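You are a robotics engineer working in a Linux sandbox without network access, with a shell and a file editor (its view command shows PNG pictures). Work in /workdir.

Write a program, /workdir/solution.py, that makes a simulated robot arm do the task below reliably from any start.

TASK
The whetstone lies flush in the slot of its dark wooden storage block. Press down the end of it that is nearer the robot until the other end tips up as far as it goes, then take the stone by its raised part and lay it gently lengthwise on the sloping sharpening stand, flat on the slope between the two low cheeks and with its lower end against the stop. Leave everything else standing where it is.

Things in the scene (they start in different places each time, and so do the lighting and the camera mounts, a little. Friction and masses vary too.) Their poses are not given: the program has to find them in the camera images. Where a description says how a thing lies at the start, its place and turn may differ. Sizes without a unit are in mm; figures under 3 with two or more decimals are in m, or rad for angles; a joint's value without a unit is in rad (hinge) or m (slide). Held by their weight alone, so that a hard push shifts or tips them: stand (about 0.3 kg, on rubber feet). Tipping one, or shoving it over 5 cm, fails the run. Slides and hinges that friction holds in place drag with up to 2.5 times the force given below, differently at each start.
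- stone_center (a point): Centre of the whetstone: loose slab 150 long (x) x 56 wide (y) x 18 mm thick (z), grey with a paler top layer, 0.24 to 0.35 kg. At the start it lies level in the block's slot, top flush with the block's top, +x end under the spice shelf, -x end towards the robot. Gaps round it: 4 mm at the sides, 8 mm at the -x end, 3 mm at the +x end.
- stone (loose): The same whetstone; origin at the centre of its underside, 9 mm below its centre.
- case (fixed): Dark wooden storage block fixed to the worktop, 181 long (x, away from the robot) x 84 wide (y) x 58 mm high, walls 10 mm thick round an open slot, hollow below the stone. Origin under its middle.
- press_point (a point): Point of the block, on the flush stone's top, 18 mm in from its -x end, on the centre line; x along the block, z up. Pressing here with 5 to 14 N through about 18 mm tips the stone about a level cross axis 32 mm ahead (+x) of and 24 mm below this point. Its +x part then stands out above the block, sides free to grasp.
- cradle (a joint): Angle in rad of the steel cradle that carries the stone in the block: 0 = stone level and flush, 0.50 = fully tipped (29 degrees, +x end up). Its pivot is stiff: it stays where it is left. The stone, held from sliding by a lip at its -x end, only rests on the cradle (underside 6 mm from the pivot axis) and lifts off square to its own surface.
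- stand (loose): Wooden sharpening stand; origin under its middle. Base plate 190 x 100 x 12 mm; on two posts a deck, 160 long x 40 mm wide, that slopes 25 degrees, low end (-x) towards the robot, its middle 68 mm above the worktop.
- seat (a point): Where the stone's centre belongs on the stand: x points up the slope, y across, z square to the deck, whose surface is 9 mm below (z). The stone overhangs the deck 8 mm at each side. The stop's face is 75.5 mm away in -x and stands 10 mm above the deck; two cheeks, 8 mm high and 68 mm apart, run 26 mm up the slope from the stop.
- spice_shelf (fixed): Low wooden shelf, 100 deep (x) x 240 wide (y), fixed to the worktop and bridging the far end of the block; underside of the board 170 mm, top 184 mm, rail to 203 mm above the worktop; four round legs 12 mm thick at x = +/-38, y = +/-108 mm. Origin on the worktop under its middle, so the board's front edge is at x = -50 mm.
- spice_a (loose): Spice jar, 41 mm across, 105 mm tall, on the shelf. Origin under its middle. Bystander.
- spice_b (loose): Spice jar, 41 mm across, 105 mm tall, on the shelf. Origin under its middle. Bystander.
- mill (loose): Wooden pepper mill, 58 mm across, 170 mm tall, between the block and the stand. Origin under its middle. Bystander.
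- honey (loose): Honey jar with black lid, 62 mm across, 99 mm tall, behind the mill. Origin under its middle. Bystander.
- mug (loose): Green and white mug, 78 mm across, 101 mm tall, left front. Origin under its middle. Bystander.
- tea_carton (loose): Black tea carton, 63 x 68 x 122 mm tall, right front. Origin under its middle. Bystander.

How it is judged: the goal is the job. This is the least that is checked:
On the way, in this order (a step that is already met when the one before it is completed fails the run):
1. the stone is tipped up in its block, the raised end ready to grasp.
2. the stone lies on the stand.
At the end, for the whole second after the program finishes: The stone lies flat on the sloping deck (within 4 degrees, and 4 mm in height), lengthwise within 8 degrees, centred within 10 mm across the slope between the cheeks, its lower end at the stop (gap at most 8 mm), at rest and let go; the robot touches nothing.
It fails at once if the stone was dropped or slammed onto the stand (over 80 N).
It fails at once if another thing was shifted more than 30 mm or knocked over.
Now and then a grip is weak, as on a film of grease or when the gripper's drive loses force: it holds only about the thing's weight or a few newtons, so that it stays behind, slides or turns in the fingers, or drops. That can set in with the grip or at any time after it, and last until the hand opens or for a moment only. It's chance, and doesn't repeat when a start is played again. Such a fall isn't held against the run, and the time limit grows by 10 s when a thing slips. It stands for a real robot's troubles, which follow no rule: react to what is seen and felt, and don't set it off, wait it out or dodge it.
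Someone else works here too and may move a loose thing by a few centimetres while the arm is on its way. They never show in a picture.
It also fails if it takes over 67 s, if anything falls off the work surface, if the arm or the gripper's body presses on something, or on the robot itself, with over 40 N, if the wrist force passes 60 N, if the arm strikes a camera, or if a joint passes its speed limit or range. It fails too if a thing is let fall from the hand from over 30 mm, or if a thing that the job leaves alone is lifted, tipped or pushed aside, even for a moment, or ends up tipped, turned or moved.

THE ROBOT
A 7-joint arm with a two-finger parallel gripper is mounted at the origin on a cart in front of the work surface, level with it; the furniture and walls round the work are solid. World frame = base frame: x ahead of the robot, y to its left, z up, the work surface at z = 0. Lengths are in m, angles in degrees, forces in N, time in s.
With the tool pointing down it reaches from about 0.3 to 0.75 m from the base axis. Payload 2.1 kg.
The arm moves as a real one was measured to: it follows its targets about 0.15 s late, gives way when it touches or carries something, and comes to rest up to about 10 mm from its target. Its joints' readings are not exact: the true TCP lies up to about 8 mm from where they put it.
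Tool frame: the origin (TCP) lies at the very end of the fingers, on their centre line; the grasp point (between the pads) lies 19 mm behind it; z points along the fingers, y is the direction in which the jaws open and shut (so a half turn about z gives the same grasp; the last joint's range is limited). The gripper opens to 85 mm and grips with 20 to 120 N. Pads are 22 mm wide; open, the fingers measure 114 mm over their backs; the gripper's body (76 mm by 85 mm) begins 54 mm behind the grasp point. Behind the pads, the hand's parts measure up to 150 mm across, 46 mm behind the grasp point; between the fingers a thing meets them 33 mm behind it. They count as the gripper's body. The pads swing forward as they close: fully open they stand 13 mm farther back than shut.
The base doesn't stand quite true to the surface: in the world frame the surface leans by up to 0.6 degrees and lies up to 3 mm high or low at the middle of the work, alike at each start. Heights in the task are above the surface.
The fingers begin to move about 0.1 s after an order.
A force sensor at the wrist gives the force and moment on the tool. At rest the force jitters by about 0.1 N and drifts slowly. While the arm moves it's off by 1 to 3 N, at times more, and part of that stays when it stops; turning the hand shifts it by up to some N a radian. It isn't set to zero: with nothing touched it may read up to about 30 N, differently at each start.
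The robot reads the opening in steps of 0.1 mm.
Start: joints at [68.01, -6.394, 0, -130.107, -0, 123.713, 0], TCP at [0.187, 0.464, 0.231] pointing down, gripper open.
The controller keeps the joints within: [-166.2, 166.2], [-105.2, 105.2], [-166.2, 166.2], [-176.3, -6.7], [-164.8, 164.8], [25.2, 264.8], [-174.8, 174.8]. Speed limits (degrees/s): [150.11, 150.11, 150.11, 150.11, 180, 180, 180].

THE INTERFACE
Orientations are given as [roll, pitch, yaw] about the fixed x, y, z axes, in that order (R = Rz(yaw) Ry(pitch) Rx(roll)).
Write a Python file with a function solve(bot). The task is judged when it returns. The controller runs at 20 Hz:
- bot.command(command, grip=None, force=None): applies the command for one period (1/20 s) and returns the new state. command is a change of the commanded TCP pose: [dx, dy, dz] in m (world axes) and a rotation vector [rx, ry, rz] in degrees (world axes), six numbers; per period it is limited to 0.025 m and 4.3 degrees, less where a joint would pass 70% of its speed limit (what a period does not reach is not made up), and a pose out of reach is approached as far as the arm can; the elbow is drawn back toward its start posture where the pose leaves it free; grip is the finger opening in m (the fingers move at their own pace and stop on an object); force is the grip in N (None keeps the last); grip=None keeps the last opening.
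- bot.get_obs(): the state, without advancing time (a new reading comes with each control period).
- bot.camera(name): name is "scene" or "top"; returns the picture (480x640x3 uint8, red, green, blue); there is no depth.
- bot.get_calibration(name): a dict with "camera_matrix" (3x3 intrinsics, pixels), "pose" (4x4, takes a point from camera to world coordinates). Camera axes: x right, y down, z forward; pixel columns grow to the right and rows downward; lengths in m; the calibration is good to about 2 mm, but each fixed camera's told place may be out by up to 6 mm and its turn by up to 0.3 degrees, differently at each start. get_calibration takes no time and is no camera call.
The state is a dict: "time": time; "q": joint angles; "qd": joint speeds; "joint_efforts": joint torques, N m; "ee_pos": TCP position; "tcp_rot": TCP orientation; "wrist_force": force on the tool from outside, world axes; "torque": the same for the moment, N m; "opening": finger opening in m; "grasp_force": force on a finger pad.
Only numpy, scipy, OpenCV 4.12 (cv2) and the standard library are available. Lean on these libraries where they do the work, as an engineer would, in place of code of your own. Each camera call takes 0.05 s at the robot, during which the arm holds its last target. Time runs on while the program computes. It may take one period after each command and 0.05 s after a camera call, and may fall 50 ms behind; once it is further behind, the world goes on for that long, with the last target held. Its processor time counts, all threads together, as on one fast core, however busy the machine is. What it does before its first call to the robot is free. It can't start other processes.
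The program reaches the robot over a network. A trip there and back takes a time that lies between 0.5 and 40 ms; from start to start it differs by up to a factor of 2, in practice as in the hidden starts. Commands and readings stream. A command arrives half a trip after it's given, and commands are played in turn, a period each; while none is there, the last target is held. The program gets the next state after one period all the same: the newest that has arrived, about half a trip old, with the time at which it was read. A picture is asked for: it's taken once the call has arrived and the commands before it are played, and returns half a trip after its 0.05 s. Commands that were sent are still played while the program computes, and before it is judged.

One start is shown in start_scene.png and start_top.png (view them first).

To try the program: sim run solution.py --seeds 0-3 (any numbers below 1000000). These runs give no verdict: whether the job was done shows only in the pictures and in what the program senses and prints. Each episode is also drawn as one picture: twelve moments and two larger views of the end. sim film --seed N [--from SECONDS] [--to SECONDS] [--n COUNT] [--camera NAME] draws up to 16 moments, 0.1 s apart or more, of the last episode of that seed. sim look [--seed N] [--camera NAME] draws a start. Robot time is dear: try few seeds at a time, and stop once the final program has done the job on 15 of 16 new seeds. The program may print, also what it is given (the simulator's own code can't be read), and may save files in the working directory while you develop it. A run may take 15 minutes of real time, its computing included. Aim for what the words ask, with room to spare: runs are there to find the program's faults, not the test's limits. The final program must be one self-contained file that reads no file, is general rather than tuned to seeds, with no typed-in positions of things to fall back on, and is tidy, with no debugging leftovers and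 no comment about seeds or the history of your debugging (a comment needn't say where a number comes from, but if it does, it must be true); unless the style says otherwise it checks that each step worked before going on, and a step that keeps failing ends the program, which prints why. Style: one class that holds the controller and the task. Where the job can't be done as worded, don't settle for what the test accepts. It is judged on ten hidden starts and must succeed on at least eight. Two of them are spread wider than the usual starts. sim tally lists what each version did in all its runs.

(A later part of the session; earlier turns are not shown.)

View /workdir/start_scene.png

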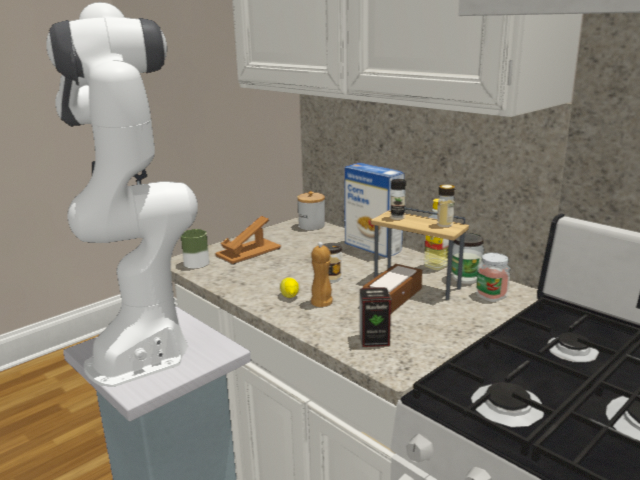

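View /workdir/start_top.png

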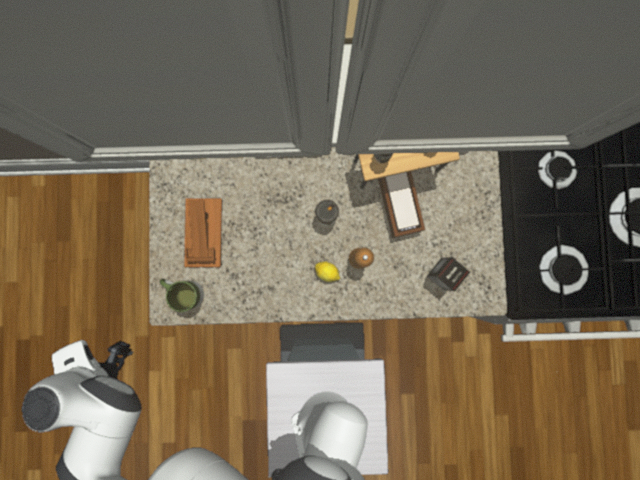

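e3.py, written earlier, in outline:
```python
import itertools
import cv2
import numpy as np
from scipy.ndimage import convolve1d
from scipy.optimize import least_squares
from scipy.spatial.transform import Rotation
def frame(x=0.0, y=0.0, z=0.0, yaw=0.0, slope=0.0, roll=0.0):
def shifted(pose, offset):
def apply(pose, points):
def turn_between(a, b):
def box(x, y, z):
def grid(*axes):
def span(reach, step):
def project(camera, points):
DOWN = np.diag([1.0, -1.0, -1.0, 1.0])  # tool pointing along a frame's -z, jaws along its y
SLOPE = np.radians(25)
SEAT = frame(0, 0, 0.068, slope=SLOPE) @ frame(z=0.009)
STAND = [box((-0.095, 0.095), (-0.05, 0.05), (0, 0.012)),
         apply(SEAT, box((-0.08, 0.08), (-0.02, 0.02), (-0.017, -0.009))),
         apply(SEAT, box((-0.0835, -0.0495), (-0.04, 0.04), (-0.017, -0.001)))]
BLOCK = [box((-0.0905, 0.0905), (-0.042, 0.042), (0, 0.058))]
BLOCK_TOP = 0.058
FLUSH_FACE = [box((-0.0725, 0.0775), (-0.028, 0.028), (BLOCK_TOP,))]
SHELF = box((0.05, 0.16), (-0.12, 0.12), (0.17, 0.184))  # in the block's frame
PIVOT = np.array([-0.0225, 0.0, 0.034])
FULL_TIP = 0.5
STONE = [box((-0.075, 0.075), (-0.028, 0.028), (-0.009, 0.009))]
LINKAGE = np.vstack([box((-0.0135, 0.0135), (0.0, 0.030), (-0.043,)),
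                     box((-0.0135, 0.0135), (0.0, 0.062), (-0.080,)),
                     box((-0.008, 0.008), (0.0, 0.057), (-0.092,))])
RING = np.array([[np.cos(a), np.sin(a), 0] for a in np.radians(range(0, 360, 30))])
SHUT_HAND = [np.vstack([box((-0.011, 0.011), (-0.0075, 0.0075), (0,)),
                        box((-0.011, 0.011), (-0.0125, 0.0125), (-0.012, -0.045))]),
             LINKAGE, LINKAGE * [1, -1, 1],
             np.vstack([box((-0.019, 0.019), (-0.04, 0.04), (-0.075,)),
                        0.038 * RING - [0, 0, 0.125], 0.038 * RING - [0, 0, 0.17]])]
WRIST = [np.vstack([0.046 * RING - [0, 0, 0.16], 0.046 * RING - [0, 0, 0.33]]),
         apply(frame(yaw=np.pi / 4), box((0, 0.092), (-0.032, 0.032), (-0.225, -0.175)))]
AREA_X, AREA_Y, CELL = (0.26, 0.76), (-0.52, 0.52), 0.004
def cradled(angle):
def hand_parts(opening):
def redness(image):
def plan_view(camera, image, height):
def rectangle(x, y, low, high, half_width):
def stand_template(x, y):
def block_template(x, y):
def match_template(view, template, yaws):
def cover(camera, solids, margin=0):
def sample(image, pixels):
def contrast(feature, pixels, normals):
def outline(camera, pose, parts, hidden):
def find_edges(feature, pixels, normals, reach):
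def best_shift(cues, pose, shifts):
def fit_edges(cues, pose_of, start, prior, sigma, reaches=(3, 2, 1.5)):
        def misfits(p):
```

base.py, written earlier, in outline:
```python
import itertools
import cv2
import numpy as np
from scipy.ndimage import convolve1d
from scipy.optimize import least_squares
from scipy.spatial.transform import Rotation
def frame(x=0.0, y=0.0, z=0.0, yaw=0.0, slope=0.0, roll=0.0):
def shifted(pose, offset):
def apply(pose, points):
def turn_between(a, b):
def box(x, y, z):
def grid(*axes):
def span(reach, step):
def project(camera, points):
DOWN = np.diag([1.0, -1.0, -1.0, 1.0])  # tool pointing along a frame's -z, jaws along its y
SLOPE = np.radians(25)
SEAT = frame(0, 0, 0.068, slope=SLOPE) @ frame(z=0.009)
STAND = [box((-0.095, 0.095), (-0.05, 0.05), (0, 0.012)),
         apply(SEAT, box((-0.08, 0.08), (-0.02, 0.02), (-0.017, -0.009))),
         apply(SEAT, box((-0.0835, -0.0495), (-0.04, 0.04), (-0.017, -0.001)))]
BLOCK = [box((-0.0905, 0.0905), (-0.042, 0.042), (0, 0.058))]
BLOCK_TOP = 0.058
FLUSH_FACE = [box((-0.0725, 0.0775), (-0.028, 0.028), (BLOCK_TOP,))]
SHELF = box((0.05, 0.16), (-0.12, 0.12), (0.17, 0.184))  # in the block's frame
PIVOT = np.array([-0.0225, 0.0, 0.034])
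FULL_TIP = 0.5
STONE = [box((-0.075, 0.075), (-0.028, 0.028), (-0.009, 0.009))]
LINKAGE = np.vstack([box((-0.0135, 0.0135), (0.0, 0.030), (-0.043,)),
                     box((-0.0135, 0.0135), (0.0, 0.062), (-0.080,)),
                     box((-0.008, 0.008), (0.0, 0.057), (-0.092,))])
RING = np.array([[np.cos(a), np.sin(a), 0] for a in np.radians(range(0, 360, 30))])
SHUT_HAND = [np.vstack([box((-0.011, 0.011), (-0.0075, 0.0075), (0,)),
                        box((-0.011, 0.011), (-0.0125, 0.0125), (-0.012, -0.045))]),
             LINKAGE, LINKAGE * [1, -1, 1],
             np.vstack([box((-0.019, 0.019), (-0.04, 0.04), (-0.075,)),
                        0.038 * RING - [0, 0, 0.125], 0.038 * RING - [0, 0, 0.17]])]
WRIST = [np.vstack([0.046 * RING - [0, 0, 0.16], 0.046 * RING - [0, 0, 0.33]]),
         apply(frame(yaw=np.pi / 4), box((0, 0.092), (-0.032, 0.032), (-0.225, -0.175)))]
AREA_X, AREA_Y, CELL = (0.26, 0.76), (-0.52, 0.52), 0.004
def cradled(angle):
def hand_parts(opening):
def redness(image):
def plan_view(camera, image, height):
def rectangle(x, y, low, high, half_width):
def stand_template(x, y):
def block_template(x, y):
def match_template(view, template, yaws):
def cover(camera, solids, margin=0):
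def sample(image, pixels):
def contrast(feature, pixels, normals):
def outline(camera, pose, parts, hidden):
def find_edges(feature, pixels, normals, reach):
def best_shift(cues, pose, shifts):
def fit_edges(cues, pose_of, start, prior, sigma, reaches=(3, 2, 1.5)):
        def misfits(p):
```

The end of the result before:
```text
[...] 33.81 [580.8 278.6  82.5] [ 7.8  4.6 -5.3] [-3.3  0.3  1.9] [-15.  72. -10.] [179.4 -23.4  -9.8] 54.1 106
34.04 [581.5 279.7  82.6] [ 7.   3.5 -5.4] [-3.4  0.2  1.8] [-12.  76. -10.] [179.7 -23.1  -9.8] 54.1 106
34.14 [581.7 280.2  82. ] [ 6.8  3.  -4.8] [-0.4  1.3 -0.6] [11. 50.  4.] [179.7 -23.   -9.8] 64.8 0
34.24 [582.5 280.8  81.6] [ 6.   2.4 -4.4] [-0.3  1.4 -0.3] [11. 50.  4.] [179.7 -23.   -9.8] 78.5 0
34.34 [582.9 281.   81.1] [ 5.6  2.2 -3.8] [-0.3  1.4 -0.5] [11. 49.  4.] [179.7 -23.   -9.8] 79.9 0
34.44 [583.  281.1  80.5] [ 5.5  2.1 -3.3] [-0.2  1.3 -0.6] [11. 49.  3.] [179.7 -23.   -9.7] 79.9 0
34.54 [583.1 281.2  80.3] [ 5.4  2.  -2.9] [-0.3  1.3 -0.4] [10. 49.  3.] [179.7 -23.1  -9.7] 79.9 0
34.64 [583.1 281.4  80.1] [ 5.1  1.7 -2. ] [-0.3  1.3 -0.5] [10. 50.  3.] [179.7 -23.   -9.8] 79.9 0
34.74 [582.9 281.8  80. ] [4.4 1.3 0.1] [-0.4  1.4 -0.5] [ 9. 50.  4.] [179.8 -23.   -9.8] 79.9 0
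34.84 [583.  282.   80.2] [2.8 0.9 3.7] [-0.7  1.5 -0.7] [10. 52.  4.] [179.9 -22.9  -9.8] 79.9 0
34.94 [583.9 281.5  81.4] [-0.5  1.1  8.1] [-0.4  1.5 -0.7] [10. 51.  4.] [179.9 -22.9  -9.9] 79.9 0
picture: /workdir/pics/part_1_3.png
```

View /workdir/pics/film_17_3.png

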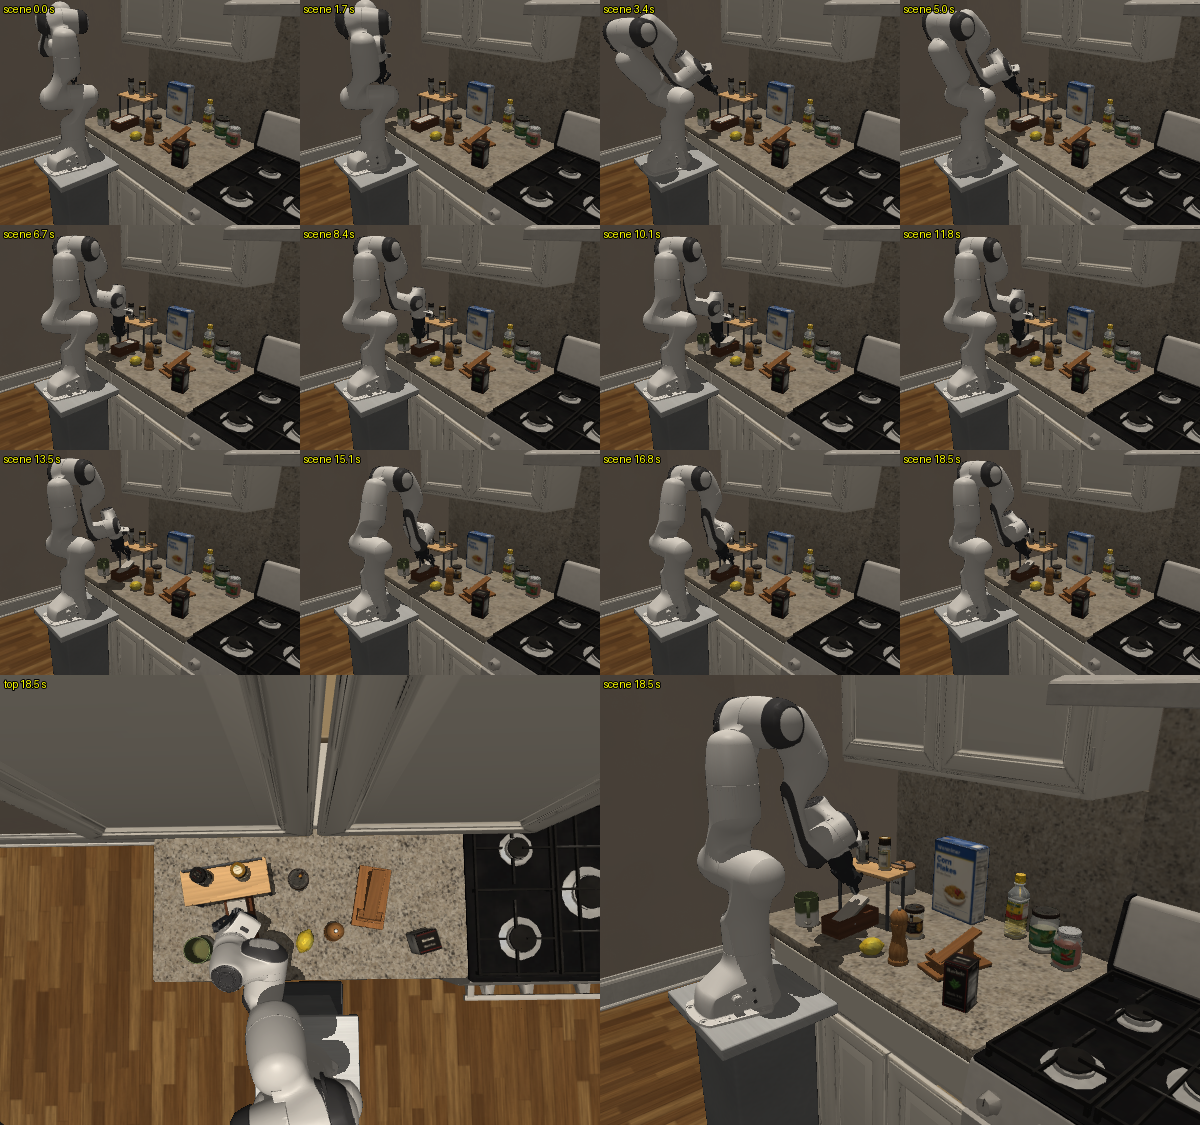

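```bash
cd /workdir; cat > rp.py <<'E'
import pickle,cv2,numpy as np,importlib,sys
np.set_printoptions(precision=1,suppress=True,linewidth=160)
class RB:
    def __init__(s,d): s.d=d;s.i=0
    def get_calibration(s,n): return s.d["cal"][n]
    def get_obs(s): return s.d["pics"][2*s.i+1][1]
    def camera(s,n): return [p for p in s.d["pics"][2*s.i:2*s.i+2] if p[0]==n][0][2]
def load(M,f,i):
    d=pickle.load(open(f"logs/{f}.pkl","rb")) if isinstance(f,str) else f
    b=RB(d);t=M.Task(b);first=t.look();b.i=i;t.__dict__.update(d["notes"][i]);t.first=first;return t,t.look(),b
def times(f): return [p[1]["time"] for p in pickle.load(open(f"logs/{f}.pkl","rb"))["pics"][1::2]]
def tile(M,t,b,n,c,objs,r=45,size=400):
    cal=t.cameras[n];im=b.camera(n);c=M.project(cal,c).astype(int);x0,y0=np.clip(c-r,0,[640-2*r,480-2*r]);k=size/(2*r)
    a=cv2.resize(im[y0:y0+2*r,x0:x0+2*r],(size,size),interpolation=cv2.INTER_CUBIC)
    for T,parts,col in objs:
        P,N=M.outline(cal,T,parts,np.zeros((480,640),np.uint8))
        for u in (M.project(cal,M.apply(T,P))-[x0,y0]+.5)*k-.5: cv2.circle(a,tuple(np.round(u).astype(int)),1,col,-1)
    return a
def save(rows,f="z"):
    w=max(len(r) for r in rows)
    cv2.imwrite(f"pics/{f}.png",np.vstack([np.hstack(r+[r[0]*0]*(w-len(r))) for r in rows])[...,::-1])
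E
cat > t2.py <<'E'
from rp import *
import e3 as M
print(times("s4"))
R=[[],[]]
for i in (5,6,7):
    t,v,b=load(M,"s4",i);T0=t.tool()@t.in_hand;t.find_held(v,np.radians(np.arange(-6,70,3)));T=t.tool()@t.in_hand
    for k,n in enumerate(("top","scene")): R[k].append(tile(M,t,b,n,T[:3,3],[(T,M.STONE,(0,255,0)),(t.stand,M.STAND,(0,255,255))],40,500))
R2=[]
for f in("s3","s4"):
    t,v,b=load(M,f,1);t.find_hand()
    for n in("top","scene"): R2.append(tile(M,t,b,n,M.apply(t.tool(),[0,0,-.06]),[(t.tool(),M.SHUT_HAND,(0,255,0))],35,375))
cv2.imwrite("pics/z.png",np.vstack([np.hstack(r) for r in R+[R2]])[...,::-1])
E
python3 t2.py
```

View /workdir/pics/z.png

```text
[0.125, 6.05, 9.9833, 14.4167, 17.55, 20.3333, 23.8083, 27.0167, 32.8583, 33.9417, 37.275]
20.3 held [-1.4 -2.5 -3.7] [0.6 0.1] 0.82 [19 38] [23 44]
23.8 held [3.7 5.8 5.4] [-0. -0.] 0.71 [14 33] [19 43]
27.0 held [-2.3 -0.4 -4.6] [ 2.6 -0. ] 0.88 [14 31] [16 37]
4.2 hand [-8. -6.  0.] 0.69 [30 29] [43 46] [-5.9 -8.5 -0.1]
6.0 hand [-14.   4.   4.] 0.70 [29 28] [38 48] [-14.5   3.7   3.8]
```

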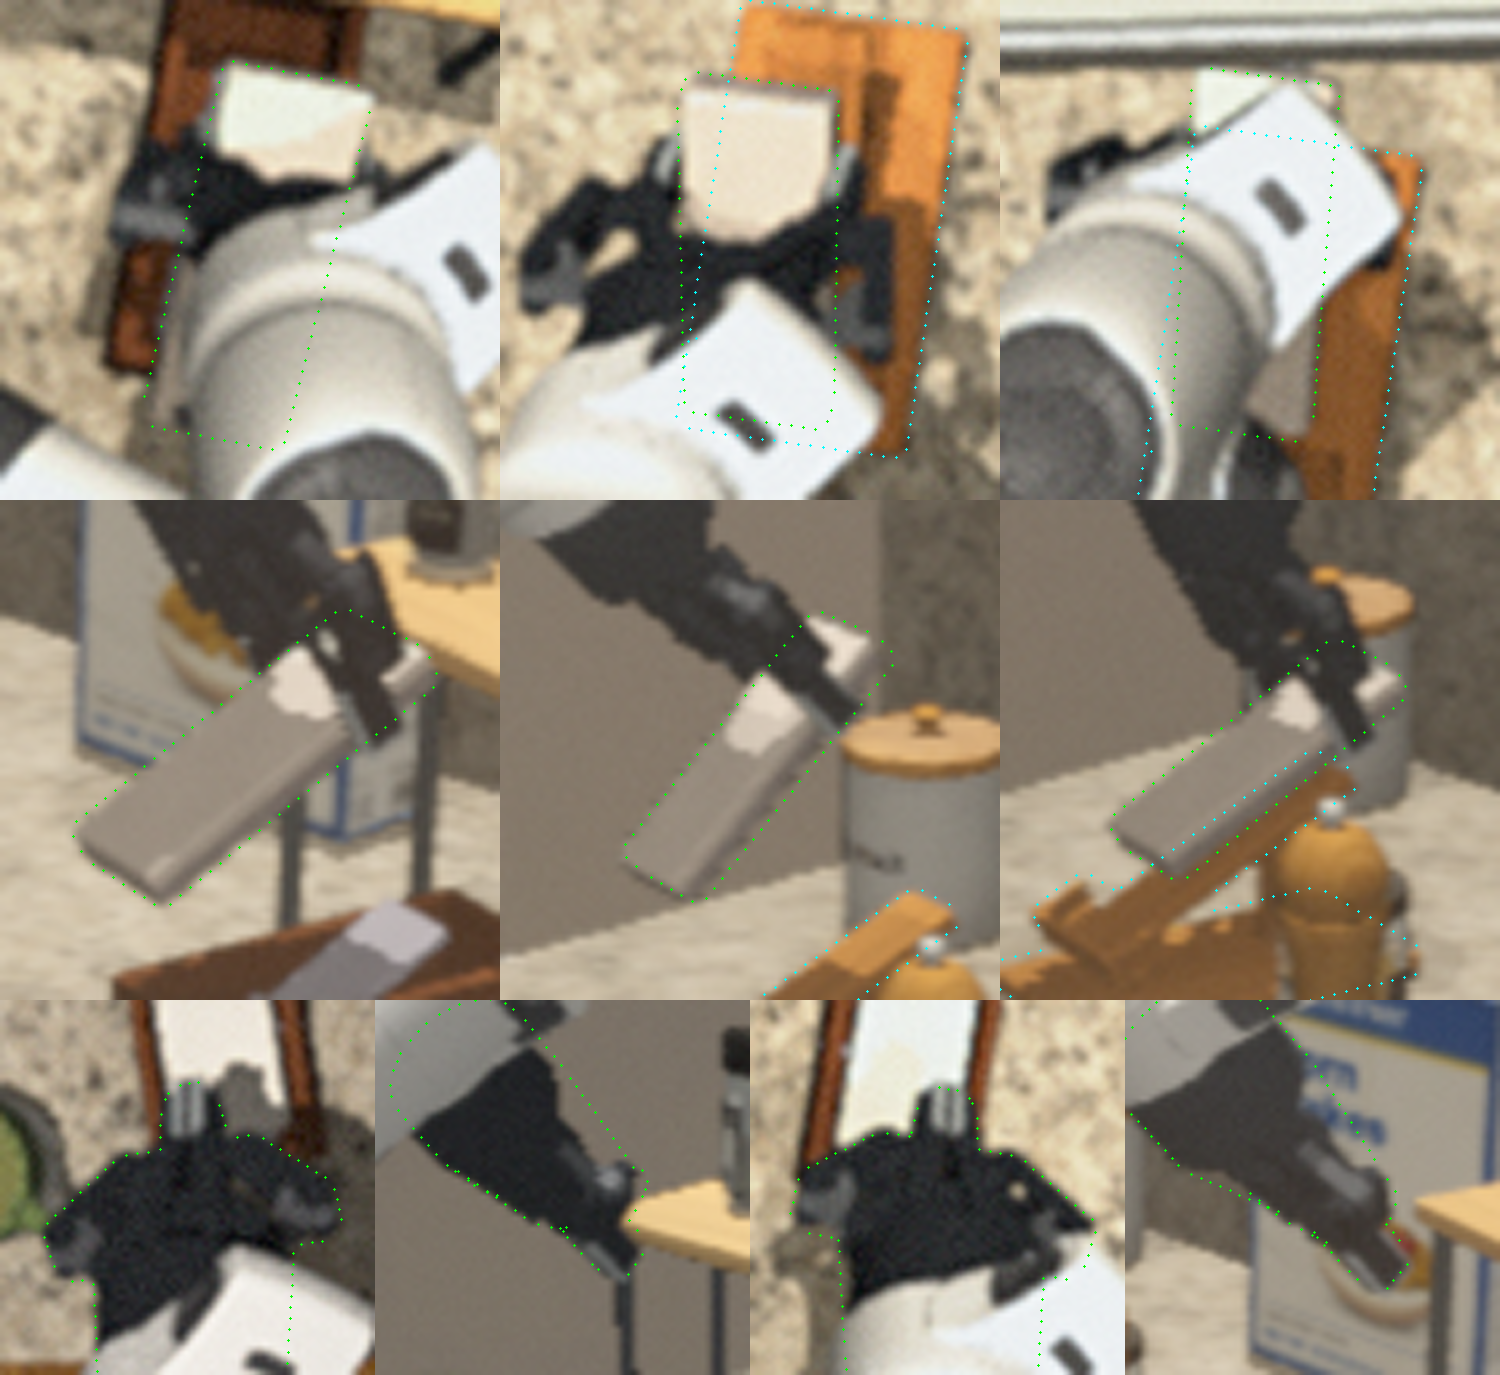

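```bash
cd /workdir; cat > hm.py <<'E'
from rp import *
import e3 as M
from e3 import *
def model(p):
    p=p*1e-3
    L=np.vstack([box((-p[0],p[0]),(0,p[1]),(-p[2],)),box((-p[3],p[3]),(0,p[4]),(-p[5],)),box((-p[6],p[6]),(0,p[7]),(-p[8],))])
    return [np.vstack([box((-.011,.011),(-p[9],p[9]),(0,)),box((-.011,.011),(-p[10],p[10]),(-.014,-.045))]),L,L*[1,-1,1],
      np.vstack([box((-p[11],p[11]),(-.02,.02),(-.05,)),box((-p[12],p[12]),(-p[13],p[13]),(-.09,-.11))]),
      np.vstack([box((-p[12],p[12]),(-p[13],p[13]),(-p[14],)),p[15]*RING-[0,0,p[16]],p[15]*RING-[0,0,.17]])]
p0=np.array([13.5,30,43,13.5,62,80,8,57,92,7.5,12.5,17,18,40,100,38,125.])
D=[]
for f,zoff in eval(sys.argv[1]):
    for i in(1,2):
        t,v,b=load(M,f,i);D.append((t,v,b,t.reading(),zoff,t.offset if i==2 else pickle.load(open(f"logs/{f}.pkl","rb"))["notes"][2]["offset"],i))
e=np.array([np.r_[d[5][:2],d[4]] for d in D[::2]]);p=p0.copy()
for reach in(4,3,2,2,2):
    parts=model(p);A=[]
    for k,(t,v,b,T,z,_,i) in enumerate(D):
        T=shifted(T,e[k//2])
        for cal,F,_,hid in t.cues(v,"dark",parts,[apply(T,w) for w in WRIST],names=("top","scene") if i==1 else("scene",)):
            allp=np.vstack(parts);P,N=outline(cal,T,parts,hid);E,s=find_edges(F,project(cal,apply(T,P)),N,reach);g=s>1
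            W=[]
            for q in P[g]:
                best=(9,)
                o=0
                for part in parts:
                    d=part[None]-part[:,None];tt=np.clip(((q-part[:,None])*d).sum(2)/((d*d).sum(2)+1e-12),0,1);r=np.linalg.norm(part[:,None]+tt[...,None]*d-q,axis=2)
                    a,c=np.unravel_index(r.argmin(),r.shape)
                    if r[a,c]<best[0]:best=(r[a,c],o+a,o+c,tt[a,c])
                    o+=len(part)
                w=np.zeros(len(allp));w[best[1]]+=1-best[3];w[best[2]]+=best[3];W.append(w)
            A.append((k,cal,np.array(W),N[g],E[g]))
    def res(x):
        V=np.vstack(model(x[:17]));ee=x[17:].reshape(-1,3)*1e-3
        return np.concatenate([((project(c,apply(shifted(D[k][3],ee[k//2]),W@V))-E)*N).sum(1)/.5 for k,c,W,N,E in A]+[(x[:17]-p0)/5,(ee[:,2]-[d[4] for d in D[::2]])/.0007])
    s=least_squares(res,np.r_[p,e.ravel()*1e3],loss="soft_l1");p=s.x[:17];e=s.x[17:].reshape(-1,3)*1e-3
    print(p,e.ravel()*1e3,np.median(abs(s.fun)))
R=[]
for k,(t,v,b,T,z,_,i) in enumerate(D[:4]):
    T=shifted(T,e[k//2]);R.append([tile(M,t,b,n,apply(T,[0,0,-.06]),[(T,model(p),(0,255,0))],38,380) for n in("top","scene")])
save([list(r) for r in zip(*R)])
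E
python3 hm.py '[("s3",-0.006),("s4",-0.0035)]'
cat > ob.py <<'E'
from base import *
import pickle,glob
cal=pickle.load(open("data/s0.pkl","rb"))["top_cal"]
out=[]
for f in sorted(glob.glob("looks/t*.png")):
    im=cv2.imread(f)[...,::-1].astype(np.float32)
    w=np.median(plan_view(cal,im,0)[15:90,40:-40],axis=(0,1)).astype(np.float32)
    r,g,b=cv2.split(cv2.GaussianBlur(im/w,(0,0),1.3))
    red=(r-g)/(r+g+.2);blue=(b-r)/(b+r+.2)
    o=im.astype(np.uint8)//2
    o[(g<.3)|((g<.62)&(blue>.04))]=(0,0,255);o[red<-.045]=(0,255,0);o[(blue<-.25)&(g>.7)]=(255,255,0);o[red>.085]=(255,0,0)
    out.append(cv2.resize(o[130:350,130:530],(266,146),interpolation=cv2.INTER_AREA))
cv2.imwrite("pics/z2.png",np.vstack([np.hstack(out[i:i+6]) for i in range(0,60,6)])[...,::-1])
E
python3 ob.py
```

View /workdir/pics/z.png

View /workdir/pics/z2.png

```text
[ 12.8  27.1  46.   12.5  60.5  82.3  16.4  63.6  83.6   2.7  12.6  14.9  14.   34.8 104.4  34.9 128.5] [ -4.4  -5.3  -4.5 -11.1   3.2  -0.6] 0.9927507386782827
[ 13.6  27.7  46.4  13.5  62.   80.   13.7  62.4  86.6   2.7  13.1  15.6  11.2  36.4 107.6  36.8 131.9] [ -4.4  -6.   -3.4 -11.3   3.    0.3] 0.8178246426591801
[ 13.2  27.7  45.8  14.4  63.2  86.9  11.4  58.1  89.5   3.1  12.7  16.1  10.6  36.6 104.8  36.3 128.7] [ -4.5  -5.9  -2.8 -11.5   3.    1.1] 0.6671535457025733
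[ 12.9  27.8  45.4  14.3  60.4  84.6  10.7  55.7  92.4   3.1  12.6  16.   10.9  36.9 106.1  37.1 129.8] [ -4.9  -6.   -2.8 -11.5   3.4   0.7] 0.6477028706090098
[ 12.6  27.5  45.5  14.4  59.9  84.2   9.3  57.8  91.7   2.7  12.5  15.7  11.6  35.7 108.   37.  129.8] [ -4.5  -5.6  -3.1 -11.2   3.5   0.2] 0.6429136061144678
```

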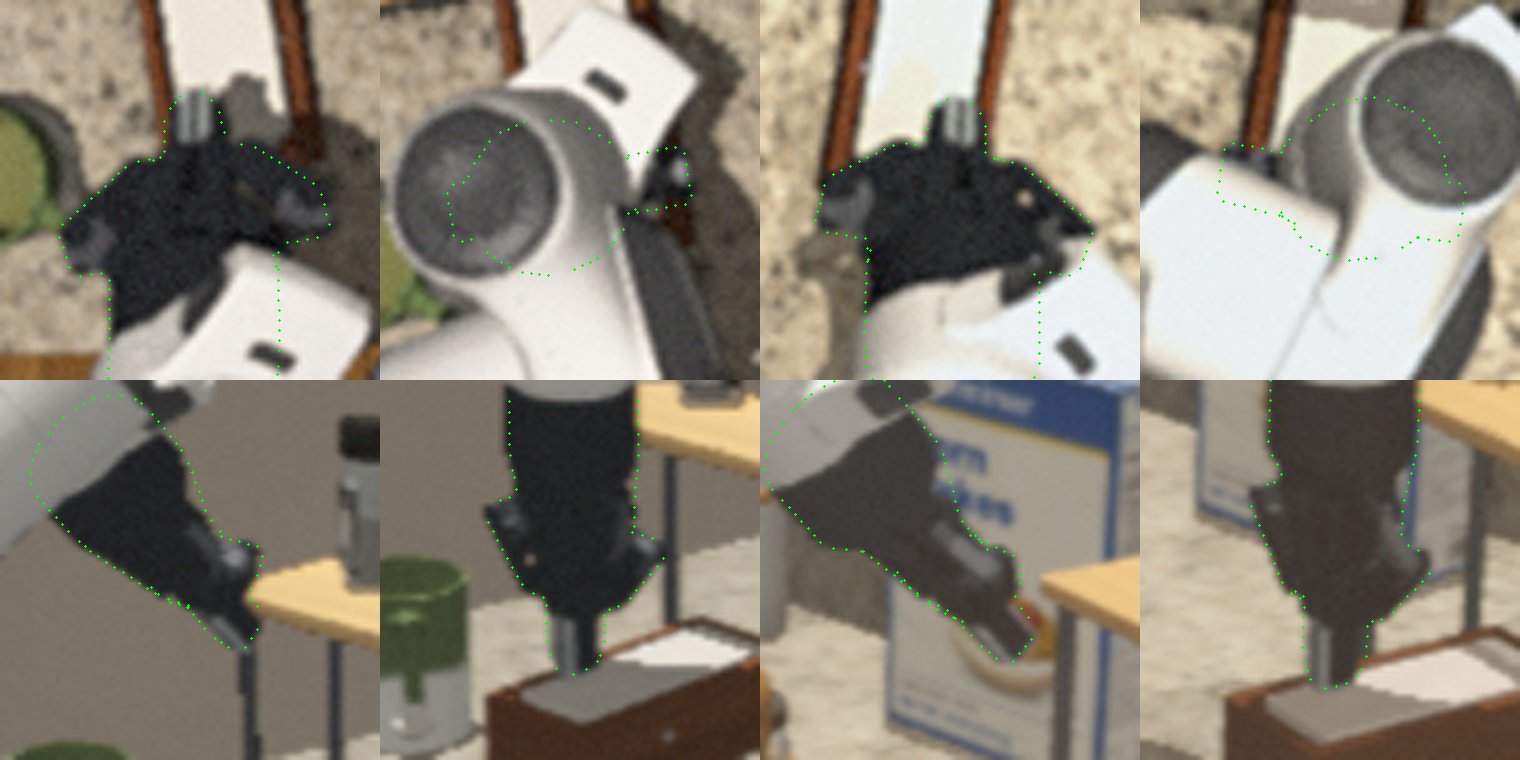

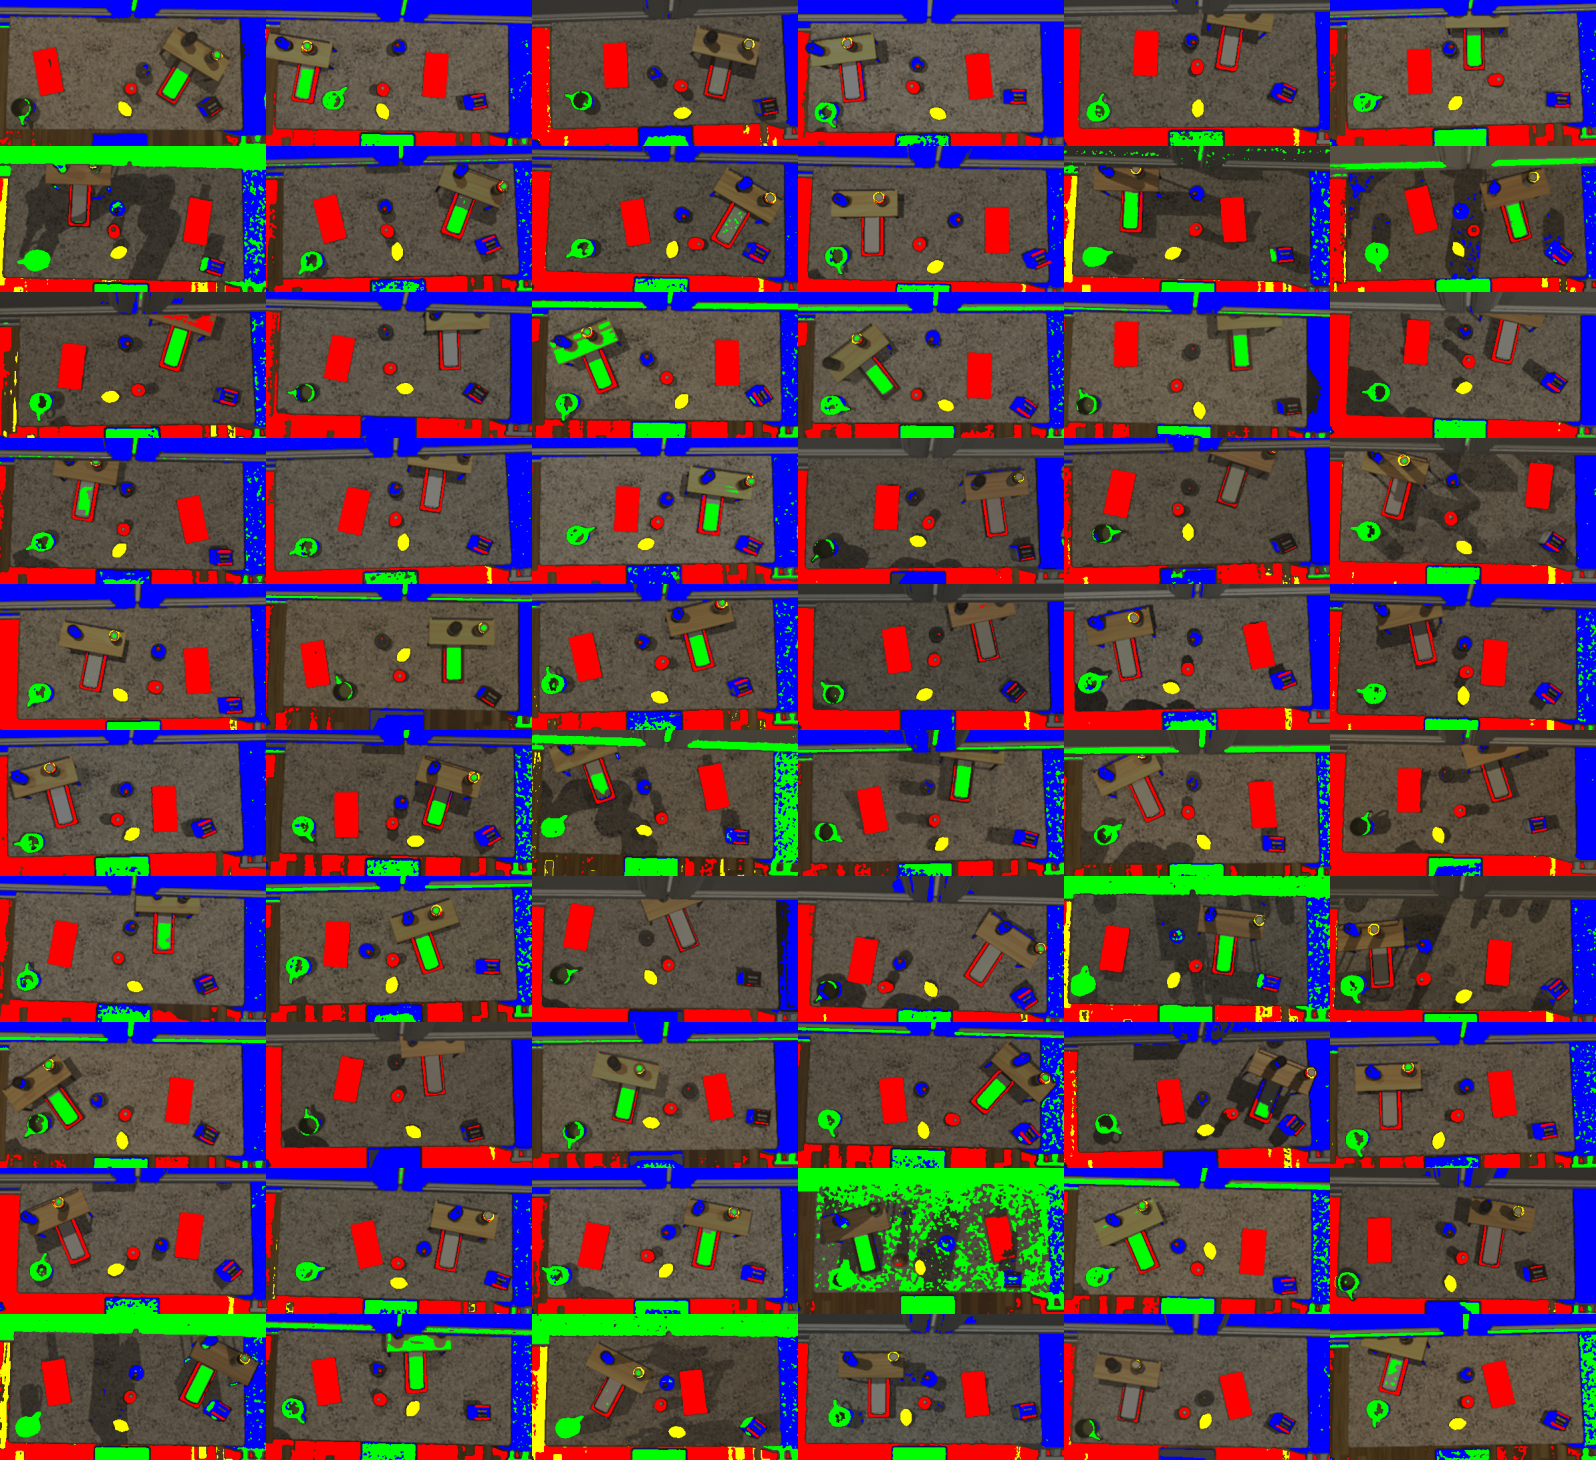

